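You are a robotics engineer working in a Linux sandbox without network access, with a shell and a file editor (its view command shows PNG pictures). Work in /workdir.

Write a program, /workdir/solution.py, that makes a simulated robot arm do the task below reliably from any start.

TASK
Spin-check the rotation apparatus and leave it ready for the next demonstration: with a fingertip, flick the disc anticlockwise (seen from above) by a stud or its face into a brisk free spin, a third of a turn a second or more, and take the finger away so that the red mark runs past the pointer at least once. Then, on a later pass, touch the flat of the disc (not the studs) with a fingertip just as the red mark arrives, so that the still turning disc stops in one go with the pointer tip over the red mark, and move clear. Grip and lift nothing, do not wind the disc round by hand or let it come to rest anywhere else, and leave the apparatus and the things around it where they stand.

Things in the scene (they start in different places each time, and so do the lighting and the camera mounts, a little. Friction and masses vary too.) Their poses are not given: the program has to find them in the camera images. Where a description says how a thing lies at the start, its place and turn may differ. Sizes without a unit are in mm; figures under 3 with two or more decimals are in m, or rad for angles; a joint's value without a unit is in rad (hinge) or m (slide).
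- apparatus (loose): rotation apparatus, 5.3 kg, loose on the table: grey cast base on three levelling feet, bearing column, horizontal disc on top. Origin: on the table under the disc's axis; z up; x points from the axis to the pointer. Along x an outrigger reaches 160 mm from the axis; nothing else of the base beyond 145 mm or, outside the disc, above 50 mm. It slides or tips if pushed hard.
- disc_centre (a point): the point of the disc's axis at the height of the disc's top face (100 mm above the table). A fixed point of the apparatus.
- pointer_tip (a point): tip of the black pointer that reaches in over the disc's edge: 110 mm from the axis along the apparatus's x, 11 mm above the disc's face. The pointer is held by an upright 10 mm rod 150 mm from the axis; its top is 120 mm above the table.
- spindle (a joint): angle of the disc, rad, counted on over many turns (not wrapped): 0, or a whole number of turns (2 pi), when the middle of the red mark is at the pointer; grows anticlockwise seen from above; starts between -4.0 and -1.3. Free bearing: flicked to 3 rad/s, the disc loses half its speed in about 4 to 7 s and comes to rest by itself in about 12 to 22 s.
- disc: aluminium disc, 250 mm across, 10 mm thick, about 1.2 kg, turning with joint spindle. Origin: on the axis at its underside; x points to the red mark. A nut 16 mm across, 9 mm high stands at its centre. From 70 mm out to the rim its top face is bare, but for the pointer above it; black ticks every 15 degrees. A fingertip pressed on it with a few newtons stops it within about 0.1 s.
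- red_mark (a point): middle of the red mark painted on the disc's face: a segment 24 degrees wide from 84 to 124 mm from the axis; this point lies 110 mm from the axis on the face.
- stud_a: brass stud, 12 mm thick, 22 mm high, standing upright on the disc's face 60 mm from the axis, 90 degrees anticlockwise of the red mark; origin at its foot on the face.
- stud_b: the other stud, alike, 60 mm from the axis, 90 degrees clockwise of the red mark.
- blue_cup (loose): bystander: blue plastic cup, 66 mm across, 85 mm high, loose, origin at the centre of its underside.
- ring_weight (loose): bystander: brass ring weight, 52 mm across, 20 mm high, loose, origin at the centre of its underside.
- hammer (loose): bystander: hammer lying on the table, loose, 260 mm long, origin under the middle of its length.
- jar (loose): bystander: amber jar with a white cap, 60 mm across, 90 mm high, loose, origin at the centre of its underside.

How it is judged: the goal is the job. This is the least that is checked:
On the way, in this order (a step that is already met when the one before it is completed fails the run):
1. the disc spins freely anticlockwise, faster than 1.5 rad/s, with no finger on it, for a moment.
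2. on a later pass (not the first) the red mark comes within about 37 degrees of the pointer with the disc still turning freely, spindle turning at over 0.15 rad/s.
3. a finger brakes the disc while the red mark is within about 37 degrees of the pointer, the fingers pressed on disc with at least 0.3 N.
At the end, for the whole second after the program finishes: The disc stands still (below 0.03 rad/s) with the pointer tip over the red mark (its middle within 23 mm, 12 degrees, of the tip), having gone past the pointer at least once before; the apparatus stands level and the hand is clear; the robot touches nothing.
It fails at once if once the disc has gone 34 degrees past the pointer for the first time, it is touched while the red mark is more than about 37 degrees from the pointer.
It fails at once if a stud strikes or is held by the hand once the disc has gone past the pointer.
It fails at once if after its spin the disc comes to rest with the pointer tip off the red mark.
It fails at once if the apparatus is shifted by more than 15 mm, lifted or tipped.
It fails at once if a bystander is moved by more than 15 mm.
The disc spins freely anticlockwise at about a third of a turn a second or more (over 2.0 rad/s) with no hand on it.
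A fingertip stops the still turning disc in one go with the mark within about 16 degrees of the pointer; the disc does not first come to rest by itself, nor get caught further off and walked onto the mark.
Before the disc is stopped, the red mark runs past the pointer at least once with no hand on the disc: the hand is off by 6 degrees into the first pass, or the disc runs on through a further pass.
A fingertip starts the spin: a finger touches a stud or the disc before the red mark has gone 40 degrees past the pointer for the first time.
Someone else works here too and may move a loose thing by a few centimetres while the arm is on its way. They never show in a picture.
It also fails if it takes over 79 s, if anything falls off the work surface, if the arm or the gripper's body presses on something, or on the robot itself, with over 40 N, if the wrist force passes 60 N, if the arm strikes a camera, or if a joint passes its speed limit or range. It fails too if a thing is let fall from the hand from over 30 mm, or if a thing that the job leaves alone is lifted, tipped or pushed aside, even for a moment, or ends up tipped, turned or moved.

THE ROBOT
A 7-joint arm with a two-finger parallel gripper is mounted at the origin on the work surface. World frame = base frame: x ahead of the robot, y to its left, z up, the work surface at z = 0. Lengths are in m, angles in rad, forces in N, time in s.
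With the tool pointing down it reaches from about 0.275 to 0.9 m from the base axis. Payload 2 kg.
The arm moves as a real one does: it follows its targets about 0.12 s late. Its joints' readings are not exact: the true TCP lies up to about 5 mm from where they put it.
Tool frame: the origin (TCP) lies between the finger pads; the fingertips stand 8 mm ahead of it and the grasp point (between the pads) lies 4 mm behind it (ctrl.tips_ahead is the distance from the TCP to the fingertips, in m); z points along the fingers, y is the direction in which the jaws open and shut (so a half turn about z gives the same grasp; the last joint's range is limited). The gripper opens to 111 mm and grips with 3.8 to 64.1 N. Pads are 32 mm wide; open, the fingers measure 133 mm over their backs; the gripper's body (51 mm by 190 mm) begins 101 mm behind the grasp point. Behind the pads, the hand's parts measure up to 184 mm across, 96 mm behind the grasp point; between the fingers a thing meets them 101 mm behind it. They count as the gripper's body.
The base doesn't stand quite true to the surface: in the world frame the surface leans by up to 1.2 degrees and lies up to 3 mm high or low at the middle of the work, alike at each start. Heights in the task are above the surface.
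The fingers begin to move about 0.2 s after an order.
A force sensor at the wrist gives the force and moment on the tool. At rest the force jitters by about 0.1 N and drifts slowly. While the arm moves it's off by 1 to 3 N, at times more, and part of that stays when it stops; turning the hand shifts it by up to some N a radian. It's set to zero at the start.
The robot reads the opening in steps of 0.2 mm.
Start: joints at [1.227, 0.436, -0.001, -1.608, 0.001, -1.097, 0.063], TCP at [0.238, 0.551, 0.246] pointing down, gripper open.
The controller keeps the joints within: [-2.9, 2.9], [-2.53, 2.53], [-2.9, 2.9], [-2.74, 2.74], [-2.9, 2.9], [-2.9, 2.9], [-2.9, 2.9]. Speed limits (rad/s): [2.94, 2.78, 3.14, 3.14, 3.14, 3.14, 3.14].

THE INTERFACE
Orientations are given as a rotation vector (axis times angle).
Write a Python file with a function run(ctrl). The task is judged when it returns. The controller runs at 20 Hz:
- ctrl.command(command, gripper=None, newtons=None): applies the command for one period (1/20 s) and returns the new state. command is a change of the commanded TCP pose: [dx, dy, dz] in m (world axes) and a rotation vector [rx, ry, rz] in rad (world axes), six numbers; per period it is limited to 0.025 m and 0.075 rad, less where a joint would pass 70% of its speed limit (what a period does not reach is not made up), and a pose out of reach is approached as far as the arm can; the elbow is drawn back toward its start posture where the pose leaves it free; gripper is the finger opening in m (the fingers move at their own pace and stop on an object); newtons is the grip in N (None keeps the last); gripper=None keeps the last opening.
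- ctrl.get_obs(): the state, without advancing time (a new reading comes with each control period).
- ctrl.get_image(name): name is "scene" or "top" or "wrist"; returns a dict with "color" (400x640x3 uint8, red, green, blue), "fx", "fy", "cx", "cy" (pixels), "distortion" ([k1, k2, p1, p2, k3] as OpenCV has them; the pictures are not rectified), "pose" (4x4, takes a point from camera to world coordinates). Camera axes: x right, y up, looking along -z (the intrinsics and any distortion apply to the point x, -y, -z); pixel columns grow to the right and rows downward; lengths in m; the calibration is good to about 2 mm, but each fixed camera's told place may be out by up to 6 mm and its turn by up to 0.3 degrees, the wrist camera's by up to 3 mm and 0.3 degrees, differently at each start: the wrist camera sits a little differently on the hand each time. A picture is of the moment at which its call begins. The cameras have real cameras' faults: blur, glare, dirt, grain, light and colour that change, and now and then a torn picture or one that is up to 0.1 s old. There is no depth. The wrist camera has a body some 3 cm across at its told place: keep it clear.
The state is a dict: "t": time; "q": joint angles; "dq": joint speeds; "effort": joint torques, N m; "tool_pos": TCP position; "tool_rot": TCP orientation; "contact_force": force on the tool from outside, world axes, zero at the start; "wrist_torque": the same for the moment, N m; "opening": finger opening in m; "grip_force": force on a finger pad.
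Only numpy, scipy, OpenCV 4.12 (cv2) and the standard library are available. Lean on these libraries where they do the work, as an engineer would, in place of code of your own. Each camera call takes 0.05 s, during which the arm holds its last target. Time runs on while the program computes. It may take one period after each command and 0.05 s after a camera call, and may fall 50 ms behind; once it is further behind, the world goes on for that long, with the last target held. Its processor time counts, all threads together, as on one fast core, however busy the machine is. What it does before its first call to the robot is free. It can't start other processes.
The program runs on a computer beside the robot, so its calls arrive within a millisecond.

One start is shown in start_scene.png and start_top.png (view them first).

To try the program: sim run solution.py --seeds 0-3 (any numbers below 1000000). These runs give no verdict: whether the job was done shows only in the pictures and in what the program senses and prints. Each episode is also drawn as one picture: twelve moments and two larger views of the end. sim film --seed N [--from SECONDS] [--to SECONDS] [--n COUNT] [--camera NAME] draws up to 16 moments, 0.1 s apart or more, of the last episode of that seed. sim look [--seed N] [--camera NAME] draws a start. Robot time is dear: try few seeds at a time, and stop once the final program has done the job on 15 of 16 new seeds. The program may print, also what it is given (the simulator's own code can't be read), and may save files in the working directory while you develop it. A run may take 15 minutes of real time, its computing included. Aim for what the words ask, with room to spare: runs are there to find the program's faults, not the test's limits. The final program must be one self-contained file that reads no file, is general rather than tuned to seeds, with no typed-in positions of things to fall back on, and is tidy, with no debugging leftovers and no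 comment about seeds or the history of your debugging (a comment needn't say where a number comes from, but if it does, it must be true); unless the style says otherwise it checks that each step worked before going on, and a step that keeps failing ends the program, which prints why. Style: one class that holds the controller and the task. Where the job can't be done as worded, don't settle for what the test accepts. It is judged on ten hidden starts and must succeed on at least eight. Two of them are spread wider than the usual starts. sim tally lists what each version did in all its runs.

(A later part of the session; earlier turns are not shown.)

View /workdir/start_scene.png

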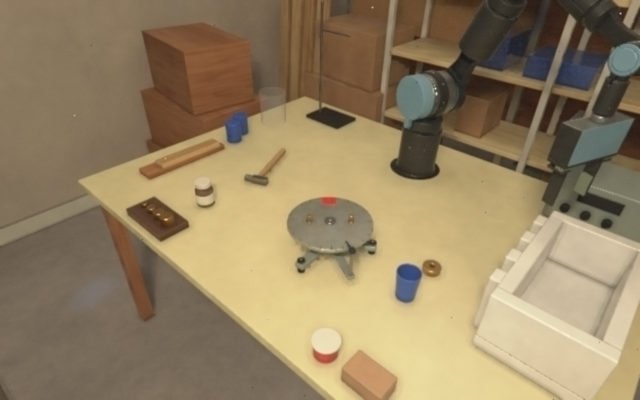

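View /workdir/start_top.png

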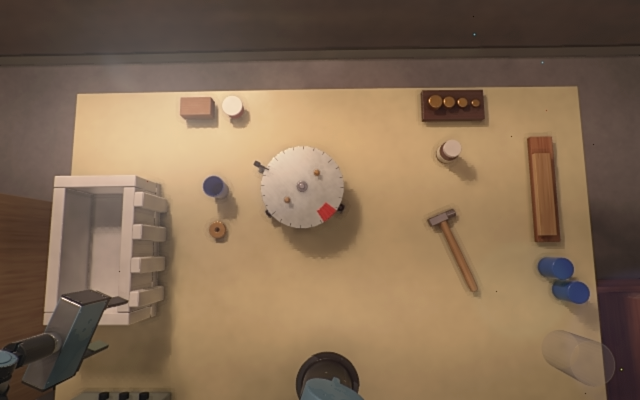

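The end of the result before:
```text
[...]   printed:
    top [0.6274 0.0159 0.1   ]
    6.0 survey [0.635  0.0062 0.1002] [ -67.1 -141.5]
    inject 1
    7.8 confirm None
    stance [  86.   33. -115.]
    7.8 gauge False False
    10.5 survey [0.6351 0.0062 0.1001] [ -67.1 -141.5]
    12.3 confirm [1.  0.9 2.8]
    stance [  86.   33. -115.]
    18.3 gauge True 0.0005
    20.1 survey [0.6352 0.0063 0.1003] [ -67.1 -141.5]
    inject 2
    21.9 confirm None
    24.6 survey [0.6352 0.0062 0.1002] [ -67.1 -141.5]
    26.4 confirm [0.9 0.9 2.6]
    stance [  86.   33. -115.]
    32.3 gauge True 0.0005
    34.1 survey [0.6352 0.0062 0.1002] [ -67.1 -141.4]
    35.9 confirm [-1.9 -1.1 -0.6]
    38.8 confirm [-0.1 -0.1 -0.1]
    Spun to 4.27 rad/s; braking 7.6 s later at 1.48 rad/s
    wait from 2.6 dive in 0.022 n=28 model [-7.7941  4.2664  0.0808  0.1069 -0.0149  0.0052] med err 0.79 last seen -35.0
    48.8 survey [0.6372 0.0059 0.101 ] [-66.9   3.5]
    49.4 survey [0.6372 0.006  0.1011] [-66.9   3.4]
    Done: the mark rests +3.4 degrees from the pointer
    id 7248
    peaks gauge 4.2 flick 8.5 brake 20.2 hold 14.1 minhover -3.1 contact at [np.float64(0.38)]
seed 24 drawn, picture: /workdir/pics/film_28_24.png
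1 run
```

```bash
cd /workdir; sed -n 1,290p solution.py; sim run solution.py --seeds 100-107
```

```text
"""Spin-check of the rotation apparatus: flick the disc, let it run, stop it on the pointer.

The shut gripper serves as one fingertip. The wrist camera measures the disc, a light touch on the
resting disc measures the height of its face, and a friction model fitted to sightings of the red
mark tells when to brake.
"""
import cv2
import numpy as np
from scipy.ndimage import gaussian_filter1d, uniform_filter1d
from scipy.optimize import least_squares
from scipy.spatial.transform import Rotation

TURN = 2 * np.pi
PERIOD = 0.05

# The apparatus (m, rad)
FACE_HEIGHT = 0.100
DISC_RADIUS = 0.125
MARK_WIDTH = np.radians(24)
STUD_ORBIT = 0.060
STUD_RADIUS = 0.006
POINTER_BLADE = 0.011                 # above the face
POINTER_TOP = 0.020

# The hand; heights are those of the fingertips above the face
FINGER_HALF_THICKNESS = 0.012
YAW_LIMIT = np.radians(125)
SURVEY_HEIGHT = 0.27
SURVEY_SETBACK = 0.045                # puts the whole disc in the wrist camera's view
SAFE_HEIGHT = 0.045                   # clear of the studs and the pointer
MOVED = 0.012                         # a shift beyond this is not calibration error

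# The flick
FLICK_HEIGHT = 0.011
FLICK_GAP = 0.008
FLICK_HALF_ARC = np.radians(25)
FLICK_SPEED = 0.24
FLICK_PROFILE = (0.07, 0.13, 0.17, 0.21, 0.26, 0.37, 0.52, 0.67, 0.82, 0.95, 1.0)   # meets the stud gently
BRISK = TURN / 3

# The stop
BRAKE_ORBIT = 0.100
# Fingertip bearing and hand yaw, from the pointer, with which the wrist camera sees the mark arrive
BRAKE_STANCES = np.radians([(-100, 45), (-115, 100), (50, -165), (90, -125)])
HOVER_HEIGHT = 0.003
DIVE_SPEED = 0.015
DIVE_GAIN = 0.7                       # makes up for sticking joints
PRESS_DEPTH = 0.0003                  # the arm is stiff: this is already several newtons
ARM_LAG = 0.11
SKID_TIME = 0.01                      # the disc runs on as if for this long after the touch
SLOWEST_PASS = 0.7                    # rad/s; a pass slower than this is not waited for
TOUCH_FORCE = 2.0
BRAKE_FORCE = 5.0
FORCE_GAIN = 5e-6                     # m per N, each period

ATTEMPTS = 3


class Failure(Exception):
    """A step could not be done; the message says why."""


class SpinCheck:
    def __init__(self, ctrl):
        self.ctrl = ctrl
        self.obs = ctrl.get_obs()
        self.target = np.array(self.obs["tool_pos"], float)
        self.attitude = Rotation.from_rotvec(self.obs["tool_rot"])
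        heading = self.attitude.apply([1, 0, 0])
        self.yaw = np.arctan2(heading[1], heading[0])
        self.hand_mask = None
        self.centre = None            # middle of the disc's face
        self.pointer = None           # world bearings from the centre
        self.mark = None
        self.brake_point = None       # TCP position at which the fingertip meets the face
        self.brake_yaw = None
        self.flick_yaw = None
        self.brake_centre = None      # the centre as seen from above the brake point
        self.release_time = None

    # ---- The task ----

    def run(self):
        try:
            self.find_apparatus()
            for _ in range(ATTEMPTS):
                self.start_spin()
                if self.stop_spin():
                    break
            else:
                raise Failure("the flicks did not set the disc spinning")
            self.check_result()
        except Failure as failure:
            print(f"Gave up: {failure}")
            if self.centre is not None:
                self.rise(SURVEY_HEIGHT / 2)

    def find_apparatus(self):
        """Locate the disc, the mark and the pointer roughly with the top camera, and raise the hand."""
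        for _ in range(2 * ATTEMPTS):
            frame = self.picture("top")
            centre = self.find_disc(frame, self.view_centre(frame), reach=0.45)
            if centre is not None:
                self.mark = self.find_mark(frame, centre, slack=8)
                self.pointer = self.find_pointer(frame, centre)
                break
        else:
            raise Failure("the top camera shows no disc")
        self.centre = np.append(centre[:2], FACE_HEIGHT)
        self.rise(SURVEY_HEIGHT - 0.05, settle=0)
        self.hand_mask = self.outline_hand()

    def survey(self):
        """Measure the centre, the pointer and the mark from above; two pictures must agree."""
        yaws = list(np.radians([0, 40, -40, 80, -80]))
        for _ in range(len(yaws)):
            yaw = min(yaws, key=self.fingers_hide_something)
            aimed_at, previous = self.centre, None
            self.move(self.over(aimed_at - SURVEY_SETBACK * self.unit(yaw), SURVEY_HEIGHT), yaw)
            for _ in range(2 * ATTEMPTS):
                frame = self.picture("wrist")
                centre = self.find_disc(frame, self.centre, reach=0.12)
                if centre is None:
                    continue
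                self.centre = centre
                if np.linalg.norm((centre - aimed_at)[:2]) > 2 * MOVED:
                    break
                seen = (self.find_pointer(frame, centre), self.find_mark(frame, centre))
                self.pointer = self.pointer if seen[0] is None else seen[0]
                self.mark = self.mark if seen[1] is None else seen[1]
                if None in seen:
                    continue
                if previous and np.abs(self.wrap(np.subtract(seen, previous))).max() < 0.015:
                    return
                previous = seen
            else:
                yaws.remove(yaw)
        raise Failure("the wrist camera shows no resting disc with its mark and pointer")

    def fingers_hide_something(self, yaw):
        """Whether the fingers would cover the mark or the pointer in a survey with this yaw."""
        known = [bearing for bearing in (self.pointer, self.mark) if bearing is not None]
        return any(abs(self.wrap(bearing - yaw - np.pi)) < np.radians(35) for bearing in known)

    def start_spin(self):
        """Gauge the face and flick, starting over if the apparatus is moved meanwhile."""
        self.survey()
        for _ in range(ATTEMPTS):
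            centre, pointer = self.centre, self.pointer
            self.flick_yaw, self.brake_yaw, bearing = self.plan_stance()
            gauged = self.gauge_face(bearing)
            self.survey()
            shifted = np.linalg.norm((self.centre - centre)[:2]) > MOVED / 3
            if not gauged or shifted or abs(self.wrap(self.pointer - pointer)) > 0.05:
                continue
            if self.flick():
                return
            self.survey()
        raise Failure("the apparatus did not stay where it was measured")

    def plan_stance(self):
        """Flick yaw, brake yaw and brake bearing that need the least turning once the disc runs."""
        flick_yaws = self.wrap(self.mark + FLICK_HALF_ARC + np.array([np.pi / 2, -np.pi / 2]))
        options = [(flick_yaw, brake_yaw, bearing) for flick_yaw in flick_yaws
                   for bearing, brake_yaw in self.wrap(self.pointer + BRAKE_STANCES)
                   if max(abs(flick_yaw), abs(brake_yaw)) <= YAW_LIMIT]
        return min(options, key=lambda option: abs(option[0] - option[1]))

    def gauge_face(self, bearing):
        """Touch the resting disc lightly where it is to be braked. False if it is not there."""
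        offset = BRAKE_ORBIT * self.unit(bearing)
        self.move(self.over(self.centre + offset, SAFE_HEIGHT), self.brake_yaw)
        centre = self.confirm_centre(self.centre, within=2 * MOVED)
        if centre is None:
            return False
        self.brake_centre = centre
        expected = centre + offset + [0, 0, self.ctrl.tips_ahead]
        self.move(expected + [0, 0, 0.013])
        free = self.mean_push()
        while self.obs["contact_force"][2] - free < TOUCH_FORCE:
            height = self.target[2] - expected[2]
            if height < -0.012:
                raise Failure("the fingertip did not meet the disc's face")
            self.step(self.target - [0, 0, PERIOD * np.interp(height, (0.005, 0.012), (0.002, 0.012))])
        self.brake_point = np.append(expected[:2], self.obs["tool_pos"][2])
        self.step(self.brake_point + [0, 0, PRESS_DEPTH])
        self.lift_off()
        return True

    def flick(self):
        """Drive a stud along a short chord and lift away. False if the apparatus has moved."""
        if (self.pointer - self.mark) % TURN < 2 * FLICK_HALF_ARC:
            raise Failure("the mark is too near the pointer to flick the disc")
        # The planned yaw, brought up to date with the mark; the studs repeat every half turn.
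        yaw = self.flick_yaw + self.wrap(2 * (self.mark + FLICK_HALF_ARC + np.pi / 2 - self.flick_yaw)) / 2
        outward, along = -self.unit(yaw), self.unit(yaw - np.pi / 2)
        run_up = STUD_ORBIT * np.sin(FLICK_HALF_ARC) + STUD_RADIUS + FINGER_HALF_THICKNESS + FLICK_GAP
        offset = STUD_ORBIT * np.cos(FLICK_HALF_ARC / 2) * outward - run_up * along
        self.move(self.over(self.centre + offset, SAFE_HEIGHT), yaw)
        centre = self.confirm_centre(self.brake_centre, within=MOVED)
        if centre is None:
            return False
        self.move(np.append((centre + offset)[:2], self.brake_point[2] + FLICK_HEIGHT), settle=0.15)

        for share in FLICK_PROFILE:
            self.step(self.target + share * FLICK_SPEED * PERIOD * along)
        self.release_time = self.obs["t"] + ARM_LAG
        for share, lift in zip((0.75, 0.45, 0.2, 0, 0, 0), (0.06, 0.16, 0.24, 0.26, 0.19, 0.09)):
            self.step(self.target + share * FLICK_SPEED * PERIOD * along
                      + [0, 0, lift * (SAFE_HEIGHT - FLICK_HEIGHT)])
        return True

    def stop_spin(self):
        """Hover over the bare face, wait for the right pass and press. False if the disc is not spinning."""
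        self.move(self.brake_point + [0, 0, SAFE_HEIGHT], self.brake_yaw, settle=0.25)
        centre = self.confirm_centre(self.brake_centre, within=np.inf)
        if centre is not None and np.linalg.norm((centre - self.brake_centre)[:2]) > MOVED / 3:
            self.brake_point[:2] += (centre - self.brake_centre)[:2]
            self.brake_centre = centre
        self.move(self.brake_point + [0, 0, 2 * HOVER_HEIGHT], settle=0)
        self.move(self.brake_point + [0, 0, HOVER_HEIGHT], speed=0.015, settle=0.1)

        dive_time = self.await_pass()
        if dive_time is None:
            self.rise(SAFE_HEIGHT)
            return False
        self.press(dive_time)
        self.mark = self.pointer
        self.lift_off()
        return True

    def press(self, dive_time):
        """Dive onto the face on schedule, feel on if it is not met, then hold a light push."""
        depth = HOVER_HEIGHT + PRESS_DEPTH
        times = dive_time + np.cumsum([0, depth / DIVE_SPEED, ARM_LAG, 0.6])
        heights = self.brake_point[2] + np.array([HOVER_HEIGHT, -PRESS_DEPTH, -PRESS_DEPTH, -HOVER_HEIGHT])
        free = self.obs["contact_force"][2]
        while self.obs["contact_force"][2] - free < TOUCH_FORCE:
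            now = self.obs["t"]
            if now > times[-1] + ARM_LAG:
                raise Failure("the fingertip did not meet the turning disc")
            due, planned = np.interp([now - ARM_LAG, now + PERIOD], times, heights)
            behind = max(self.obs["tool_pos"][2] - due, 0)
            self.step(np.append(self.brake_point[:2], planned - DIVE_GAIN * behind))
        self.step(np.append(self.brake_point[:2], self.obs["tool_pos"][2] - PRESS_DEPTH / 2))
        self.hold(0.1)
        for _ in range(14):
            excess = self.obs["contact_force"][2] - free - BRAKE_FORCE
            self.step(self.target + [0, 0, FORCE_GAIN * excess])

    def await_pass(self):
        """Follow the mark until the last brisk enough pass is near.

        Returns the time at which to start the dive, or None if the disc is not spinning.
        """
        lead = HOVER_HEIGHT / DIVE_SPEED + ARM_LAG + SKID_TIME
        times, angles = [], []
        start, model, arrival = self.obs["t"], None, None
        while arrival is None or arrival - lead - self.obs["t"] > PERIOD:
            frame = self.picture("wrist")
            bearing = self.find_mark(frame, self.brake_centre)
            if model is None and frame["t"] - start > 6:
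                return None
            if model is not None and self.coast(model, frame["t"] - self.release_time)[1] < 0:
                raise Failure("the disc ran down before the mark reached the pointer")
            if bearing is None:
                continue
            # The disc only turns forward; the margin allows for late pictures.
            floor = angles[-1] - 1.0 if angles else 0.0
            times.append(frame["t"] - self.release_time)
            angles.append(floor + (bearing - self.pointer - floor) % TURN)
            if len(times) >= 6 and np.ptp(angles) > 0.4:
                model = self.fit_coast(np.array(times), np.array(angles), model)
                arrival = self.release_time + self.choose_pass(model, times[-1], lead)
        spin = self.coast(model, 0.0)[1]
        print(f"Spun to {spin:.2f} rad/s; braking {arrival - self.release_time:.1f} s later "
              f"at {self.coast(model, arrival - self.release_time)[1]:.2f} rad/s")
        if spin < BRISK:
            print("The spin was slower than a third of a turn a second")
        return arrival - lead

    def check_result(self):
        """Move clear and measure where the mark came to rest."""
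        self.survey()
        before, since = self.mark, self.obs["t"]
        self.survey()
        if abs(self.wrap(self.mark - before)) > 0.03 * (self.obs["t"] - since):
            raise Failure("the disc is still turning")
        error = self.wrap(self.mark - self.pointer)
        if abs(error) > MARK_WIDTH / 2:
seed 100: ran (29.7 s)
  peaks (forces smoothed over 0.04 s; joint_speed as a share of its limit): {'wrist_N': 10.13, 'joint_speed': 0.29}
  printed:
    Spun to 4.30 rad/s; braking 6.8 s later at 1.69 rad/s
    Done: the mark rests -0.6 degrees from the pointer
seed 101: ran (37.2 s)
  peaks (forces smoothed over 0.04 s; joint_speed as a share of its limit): {'wrist_N': 12.59, 'joint_speed': 0.43}
  printed:
    Spun to 4.34 rad/s; braking 9.3 s later at 0.89 rad/s
    Done: the mark rests +2.2 degrees from the pointer
seed 102: ran (35.75 s)
  peaks (forces smoothed over 0.04 s; joint_speed as a share of its limit): {'wrist_N': 17.55, 'joint_speed': 0.47}
  printed:
    Spun to 4.27 rad/s; braking 12.2 s later at 0.79 rad/s
    Done: the mark rests -0.7 degrees from the pointer
seed 103: ran (33.55 s)
  peaks (forces smoothed over 0.04 s; joint_speed as a share of its limit): {'wrist_N': 24.6, 'joint_speed': 0.47}
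  printed:
    Spun to 4.47 rad/s; braking 9.5 s later at 1.46 rad/s
    Done: the mark rests +0.2 degrees from the pointer
seed 104: ran (35.8 s)
  peaks (forces smoothed over 0.04 s; joint_speed as a share of its limit): {'wrist_N': 22.61, 'joint_speed': 0.43}
  printed:
    Spun to 4.28 rad/s; braking 12.5 s later at 0.80 rad/s
    Done: the mark rests +1.3 degrees from the pointer
seed 105: ran (36.1 s)
  peaks (forces smoothed over 0.04 s; joint_speed as a share of its limit): {'wrist_N': 23.78, 'joint_speed': 0.46}
  printed:
    Spun to 4.26 rad/s; braking 11.9 s later at 0.94 rad/s
    Done: the mark rests +2.6 degrees from the pointer
seed 106: ran (30.55 s)
  peaks (forces smoothed over 0.04 s; joint_speed as a share of its limit): {'wrist_N': 10.51, 'joint_speed': 0.29}
  printed:
    Spun to 4.31 rad/s; braking 6.7 s later at 1.74 rad/s
    Done: the mark rests -0.8 degrees from the pointer
seed 107: ran (30.8 s)
  peaks (forces smoothed over 0.04 s; joint_speed as a share of its limit): {'wrist_N': 7.85, 'joint_speed': 0.47}
  printed:
    Spun to 4.24 rad/s; braking 7.4 s later at 1.62 rad/s
    Done: the mark rests -2.4 degrees from the pointer
seed 100 drawn, picture: /workdir/pics/film_36_100.png
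seed 101 drawn, picture: /workdir/pics/film_36_101.png
seed 102 drawn, picture: /workdir/pics/film_36_102.png
seed 103 drawn, picture: /workdir/pics/film_36_103.png
seed 104 drawn, picture: /workdir/pics/film_36_104.png
seed 105 drawn, picture: /workdir/pics/film_36_105.png
seed 106 drawn, picture: /workdir/pics/film_36_106.png
seed 107 drawn, picture: /workdir/pics/film_36_107.png
8 run
```

```bash
cd /workdir; sim run solution.py --seeds 108-115 | grep -v "printed:"; sim film --seed 108 --from 15 --to 22 --n 16 --camera wrist; python3 -c "
import cv2,glob,numpy as np
a=[cv2.resize(cv2.imread(glob.glob(f'pics/film_*_{s}.png')[0])[675:,:600],(400,300)) for s in range(100,116)]
cv2.imwrite('m.png',np.vstack([np.hstack(a[i:i+4]) for i in range(0,16,4)]))"; sim tally
```

View /workdir/m.png

```text
seed 108: ran (30.7 s)
  peaks (forces smoothed over 0.04 s; joint_speed as a share of its limit): {'wrist_N': 19.8, 'joint_speed': 0.25}
    Spun to 4.42 rad/s; braking 8.6 s later at 1.10 rad/s
    Done: the mark rests -0.7 degrees from the pointer
seed 109: ran (34.3 s, 0.05 s of it while the program computed)
  peaks (forces smoothed over 0.04 s; joint_speed as a share of its limit): {'wrist_N': 9.11, 'joint_speed': 0.46}
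    Spun to 4.53 rad/s; braking 10.4 s later at 1.19 rad/s
    Done: the mark rests -0.4 degrees from the pointer
seed 110: ran (35.25 s)
  peaks (forces smoothed over 0.04 s; joint_speed as a share of its limit): {'wrist_N': 13.08, 'joint_speed': 0.32}
    Spun to 4.37 rad/s; braking 11.4 s later at 1.06 rad/s
    Done: the mark rests -1.8 degrees from the pointer
seed 111: ran (32.95 s, 0.05 s of it while the program computed)
  peaks (forces smoothed over 0.04 s; joint_speed as a share of its limit): {'wrist_N': 9.59, 'joint_speed': 0.42}
    Spun to 4.39 rad/s; braking 9.9 s later at 1.35 rad/s
    Done: the mark rests -1.1 degrees from the pointer
seed 112: ran (31.9 s, 0.05 s of it while the program computed)
  peaks (forces smoothed over 0.04 s; joint_speed as a share of its limit): {'wrist_N': 15.66, 'joint_speed': 0.43}
    Spun to 4.47 rad/s; braking 8.3 s later at 1.28 rad/s
    Done: the mark rests +0.1 degrees from the pointer
seed 113: ran (33.95 s, 0.05 s of it while the program computed)
  peaks (forces smoothed over 0.04 s; joint_speed as a share of its limit): {'wrist_N': 12.46, 'joint_speed': 0.39}
    Spun to 4.28 rad/s; braking 10.7 s later at 1.24 rad/s
    Done: the mark rests +8.9 degrees from the pointer
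seed 114: ran (29.95 s, 0.05 s of it while the program computed)
  peaks (forces smoothed over 0.04 s; joint_speed as a share of its limit): {'wrist_N': 6.93, 'joint_speed': 0.41}
    Spun to 4.31 rad/s; braking 7.3 s later at 1.61 rad/s
    Done: the mark rests +0.7 degrees from the pointer
seed 115: ran (30.3 s, 0.05 s of it while the program computed)
  peaks (forces smoothed over 0.04 s; joint_speed as a share of its limit): {'wrist_N': 16.35, 'joint_speed': 0.21}
    Spun to 4.33 rad/s; braking 9.0 s later at 1.11 rad/s
    Done: the mark rests -3.0 degrees from the pointer
seed 108 drawn, picture: /workdir/pics/film_44_108.png
seed 109 drawn, picture: /workdir/pics/film_44_109.png
seed 110 drawn, picture: /workdir/pics/film_44_110.png
seed 111 drawn, picture: /workdir/pics/film_44_111.png
seed 112 drawn, picture: /workdir/pics/film_44_112.png
seed 113 drawn, picture: /workdir/pics/film_44_113.png
seed 114 drawn, picture: /workdir/pics/film_44_114.png
seed 115 drawn, picture: /workdir/pics/film_44_115.png
8 run
picture: /workdir/pics/part_0_108.png
version 1, ex1.py: 1 runs, on seeds 1; peak wrist force 2 N, highest fall 0 mm, largest shift of a thing to be left alone 0 mm
version 2, dbg.py: 2 runs, on seeds 1-2; peak wrist force 42 N, highest fall 0 mm, largest shift of a thing to be left alone 0 mm
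version 3, dbg.py: 4 runs, on seeds 3-6; peak wrist force 26 N, highest fall 0 mm, largest shift of a thing to be left alone 0 mm
version 4, dbg.py: 6 runs, on seeds 6-11; peak wrist force 22 N, highest fall 0 mm, largest shift of a thing to be left alone 0 mm
version 5, dbg.py: 8 runs, on seeds 12-19; peak wrist force 14 N, highest fall 0 mm, largest shift of a thing to be left alone 0 mm
version 6, dbg.py: 6 runs, on seeds 13,19-23; peak wrist force 25 N, highest fall 0 mm, largest shift of a thing to be left alone 0 mm
version 7, dbg.py: 1 runs, on seeds 24; peak wrist force 18 N, highest fall 0 mm, largest shift of a thing to be left alone 0 mm
version 8, solution.py as it stands: 16 runs, on seeds 100-115; peak wrist force 25 N, highest fall 0 mm, largest shift of a thing to be left alone 0 mm
```

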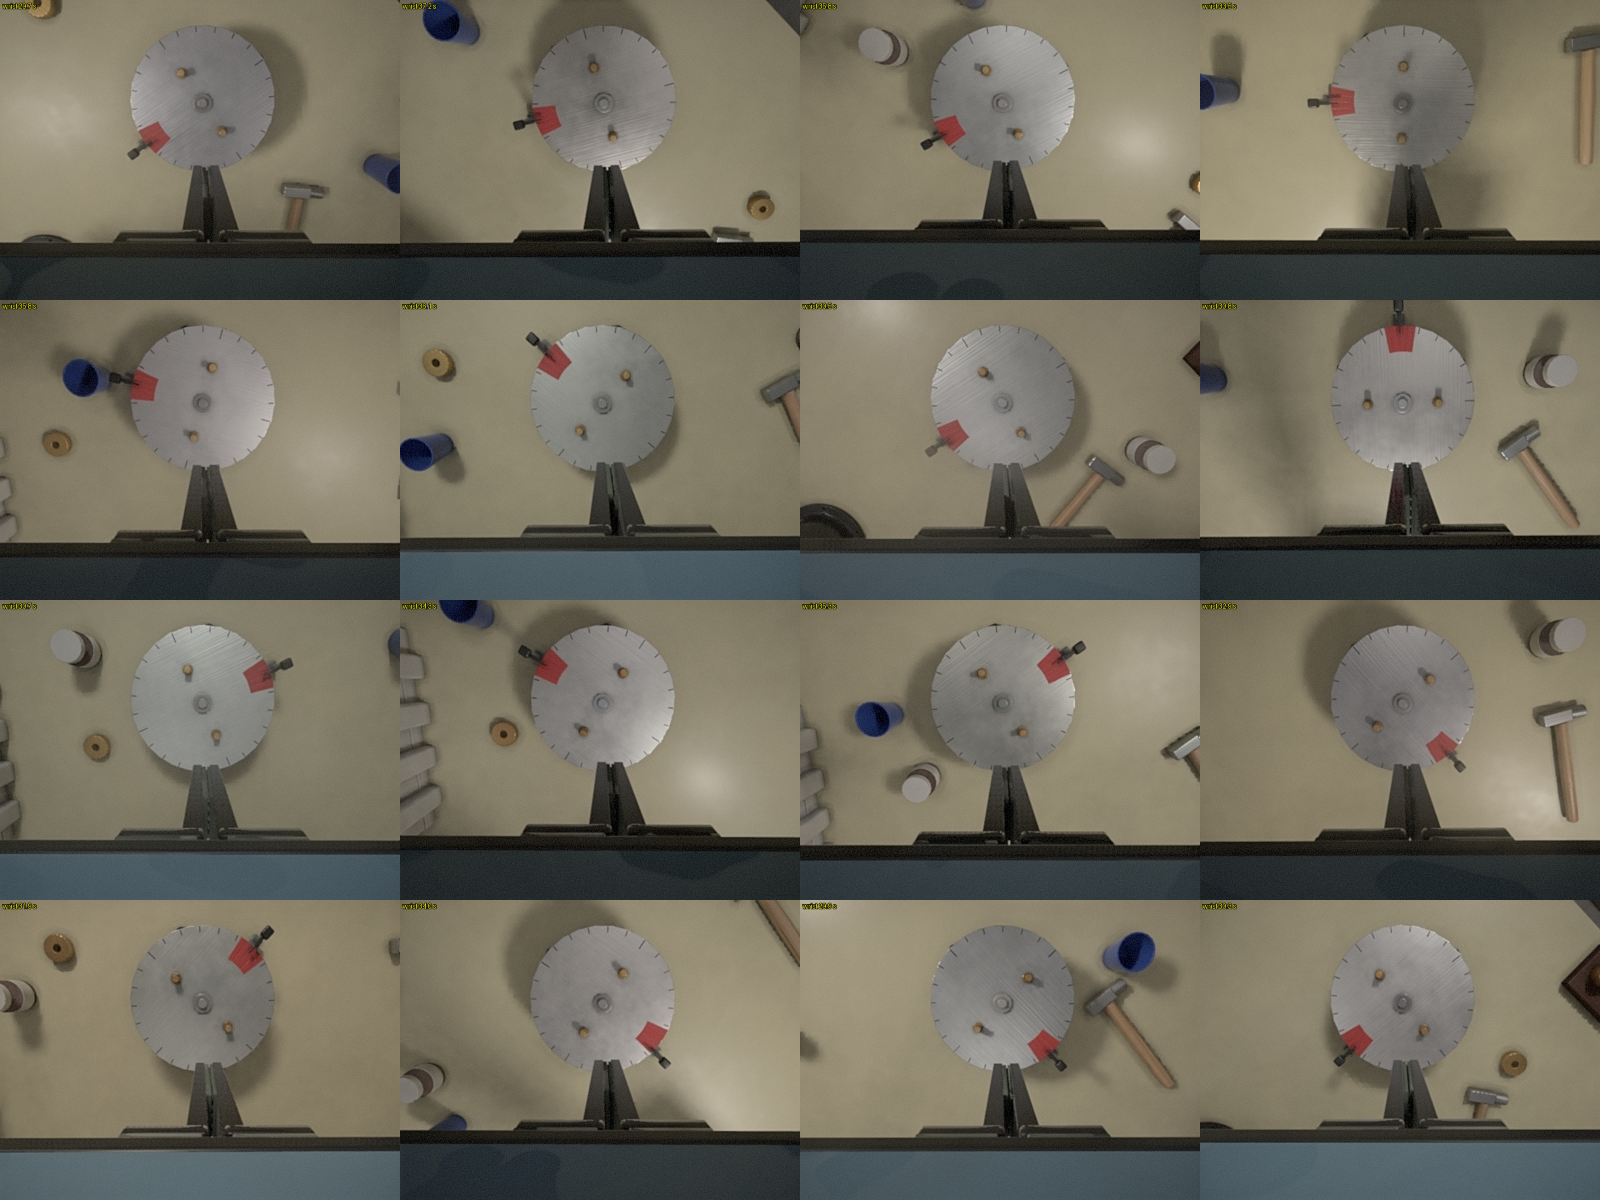

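```bash
cd /workdir; sim film --seed 113 --from 28.9 --to 32.2 --n 16 --camera wrist; mkdir -p dev; mv an*.py dbg*.py inj_tail.py ex1.py off.py rec.py m.png d dev/; rm -rf __pycache__; ls
```

View /workdir/pics/part_0_108.png

```text
picture: /workdir/pics/part_1_113.png
dev
pics
solution.py
start_scene.png
start_top.png
```

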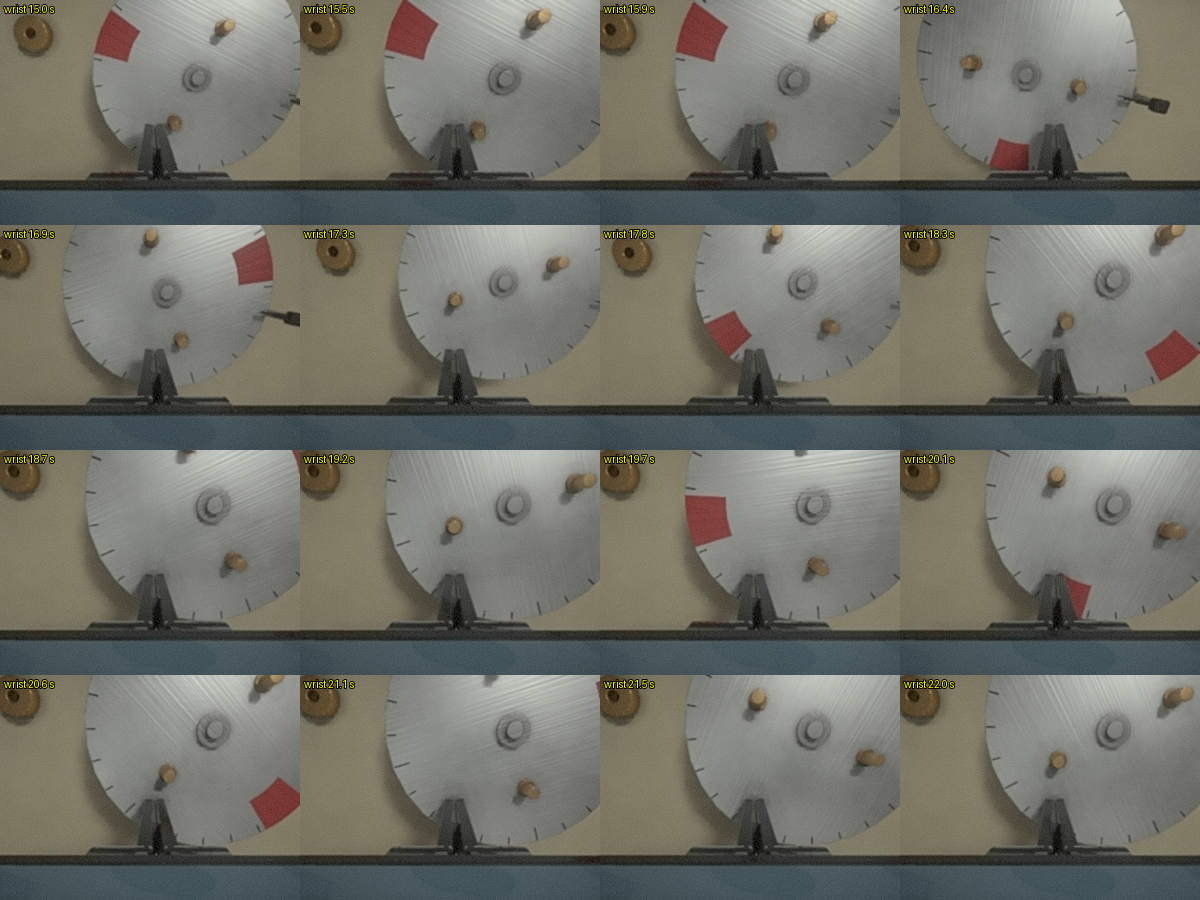

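View /workdir/pics/part_1_113.png

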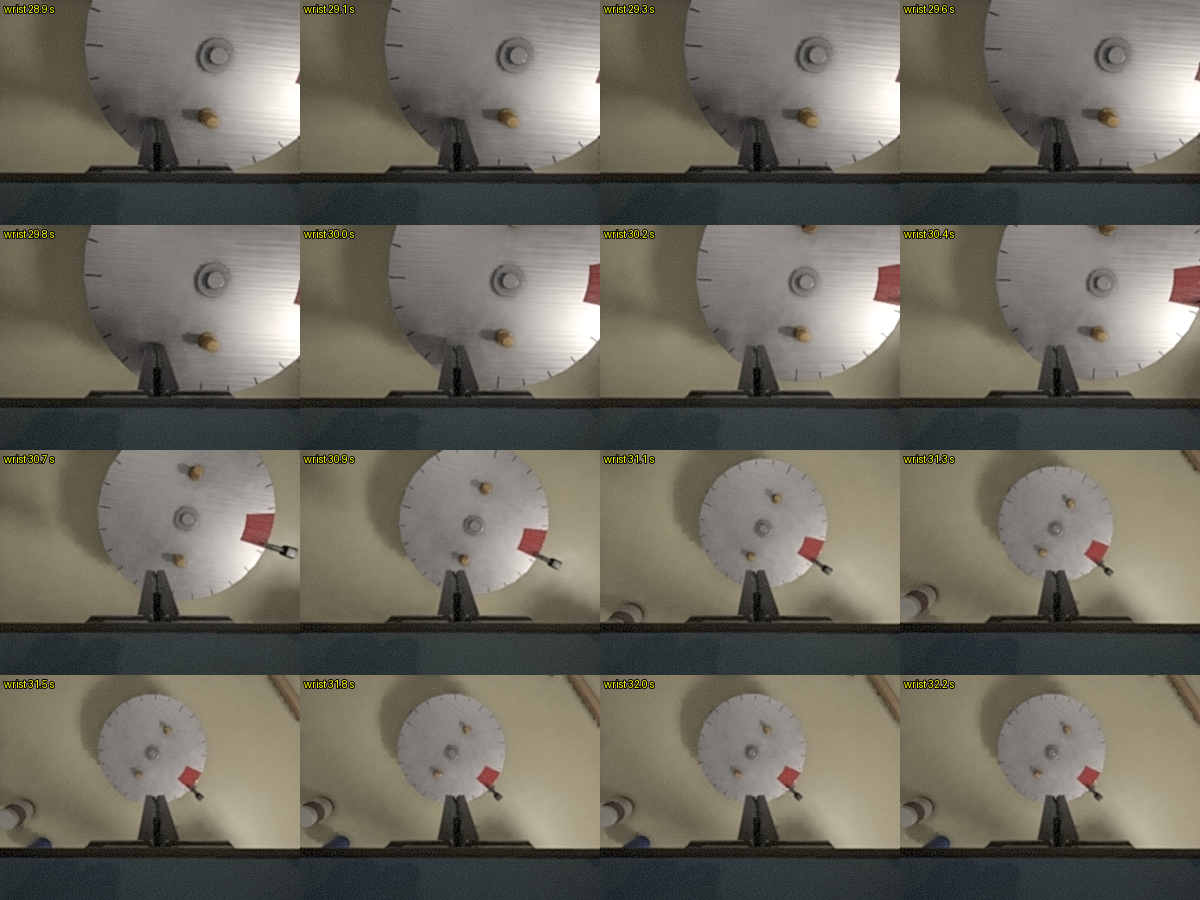

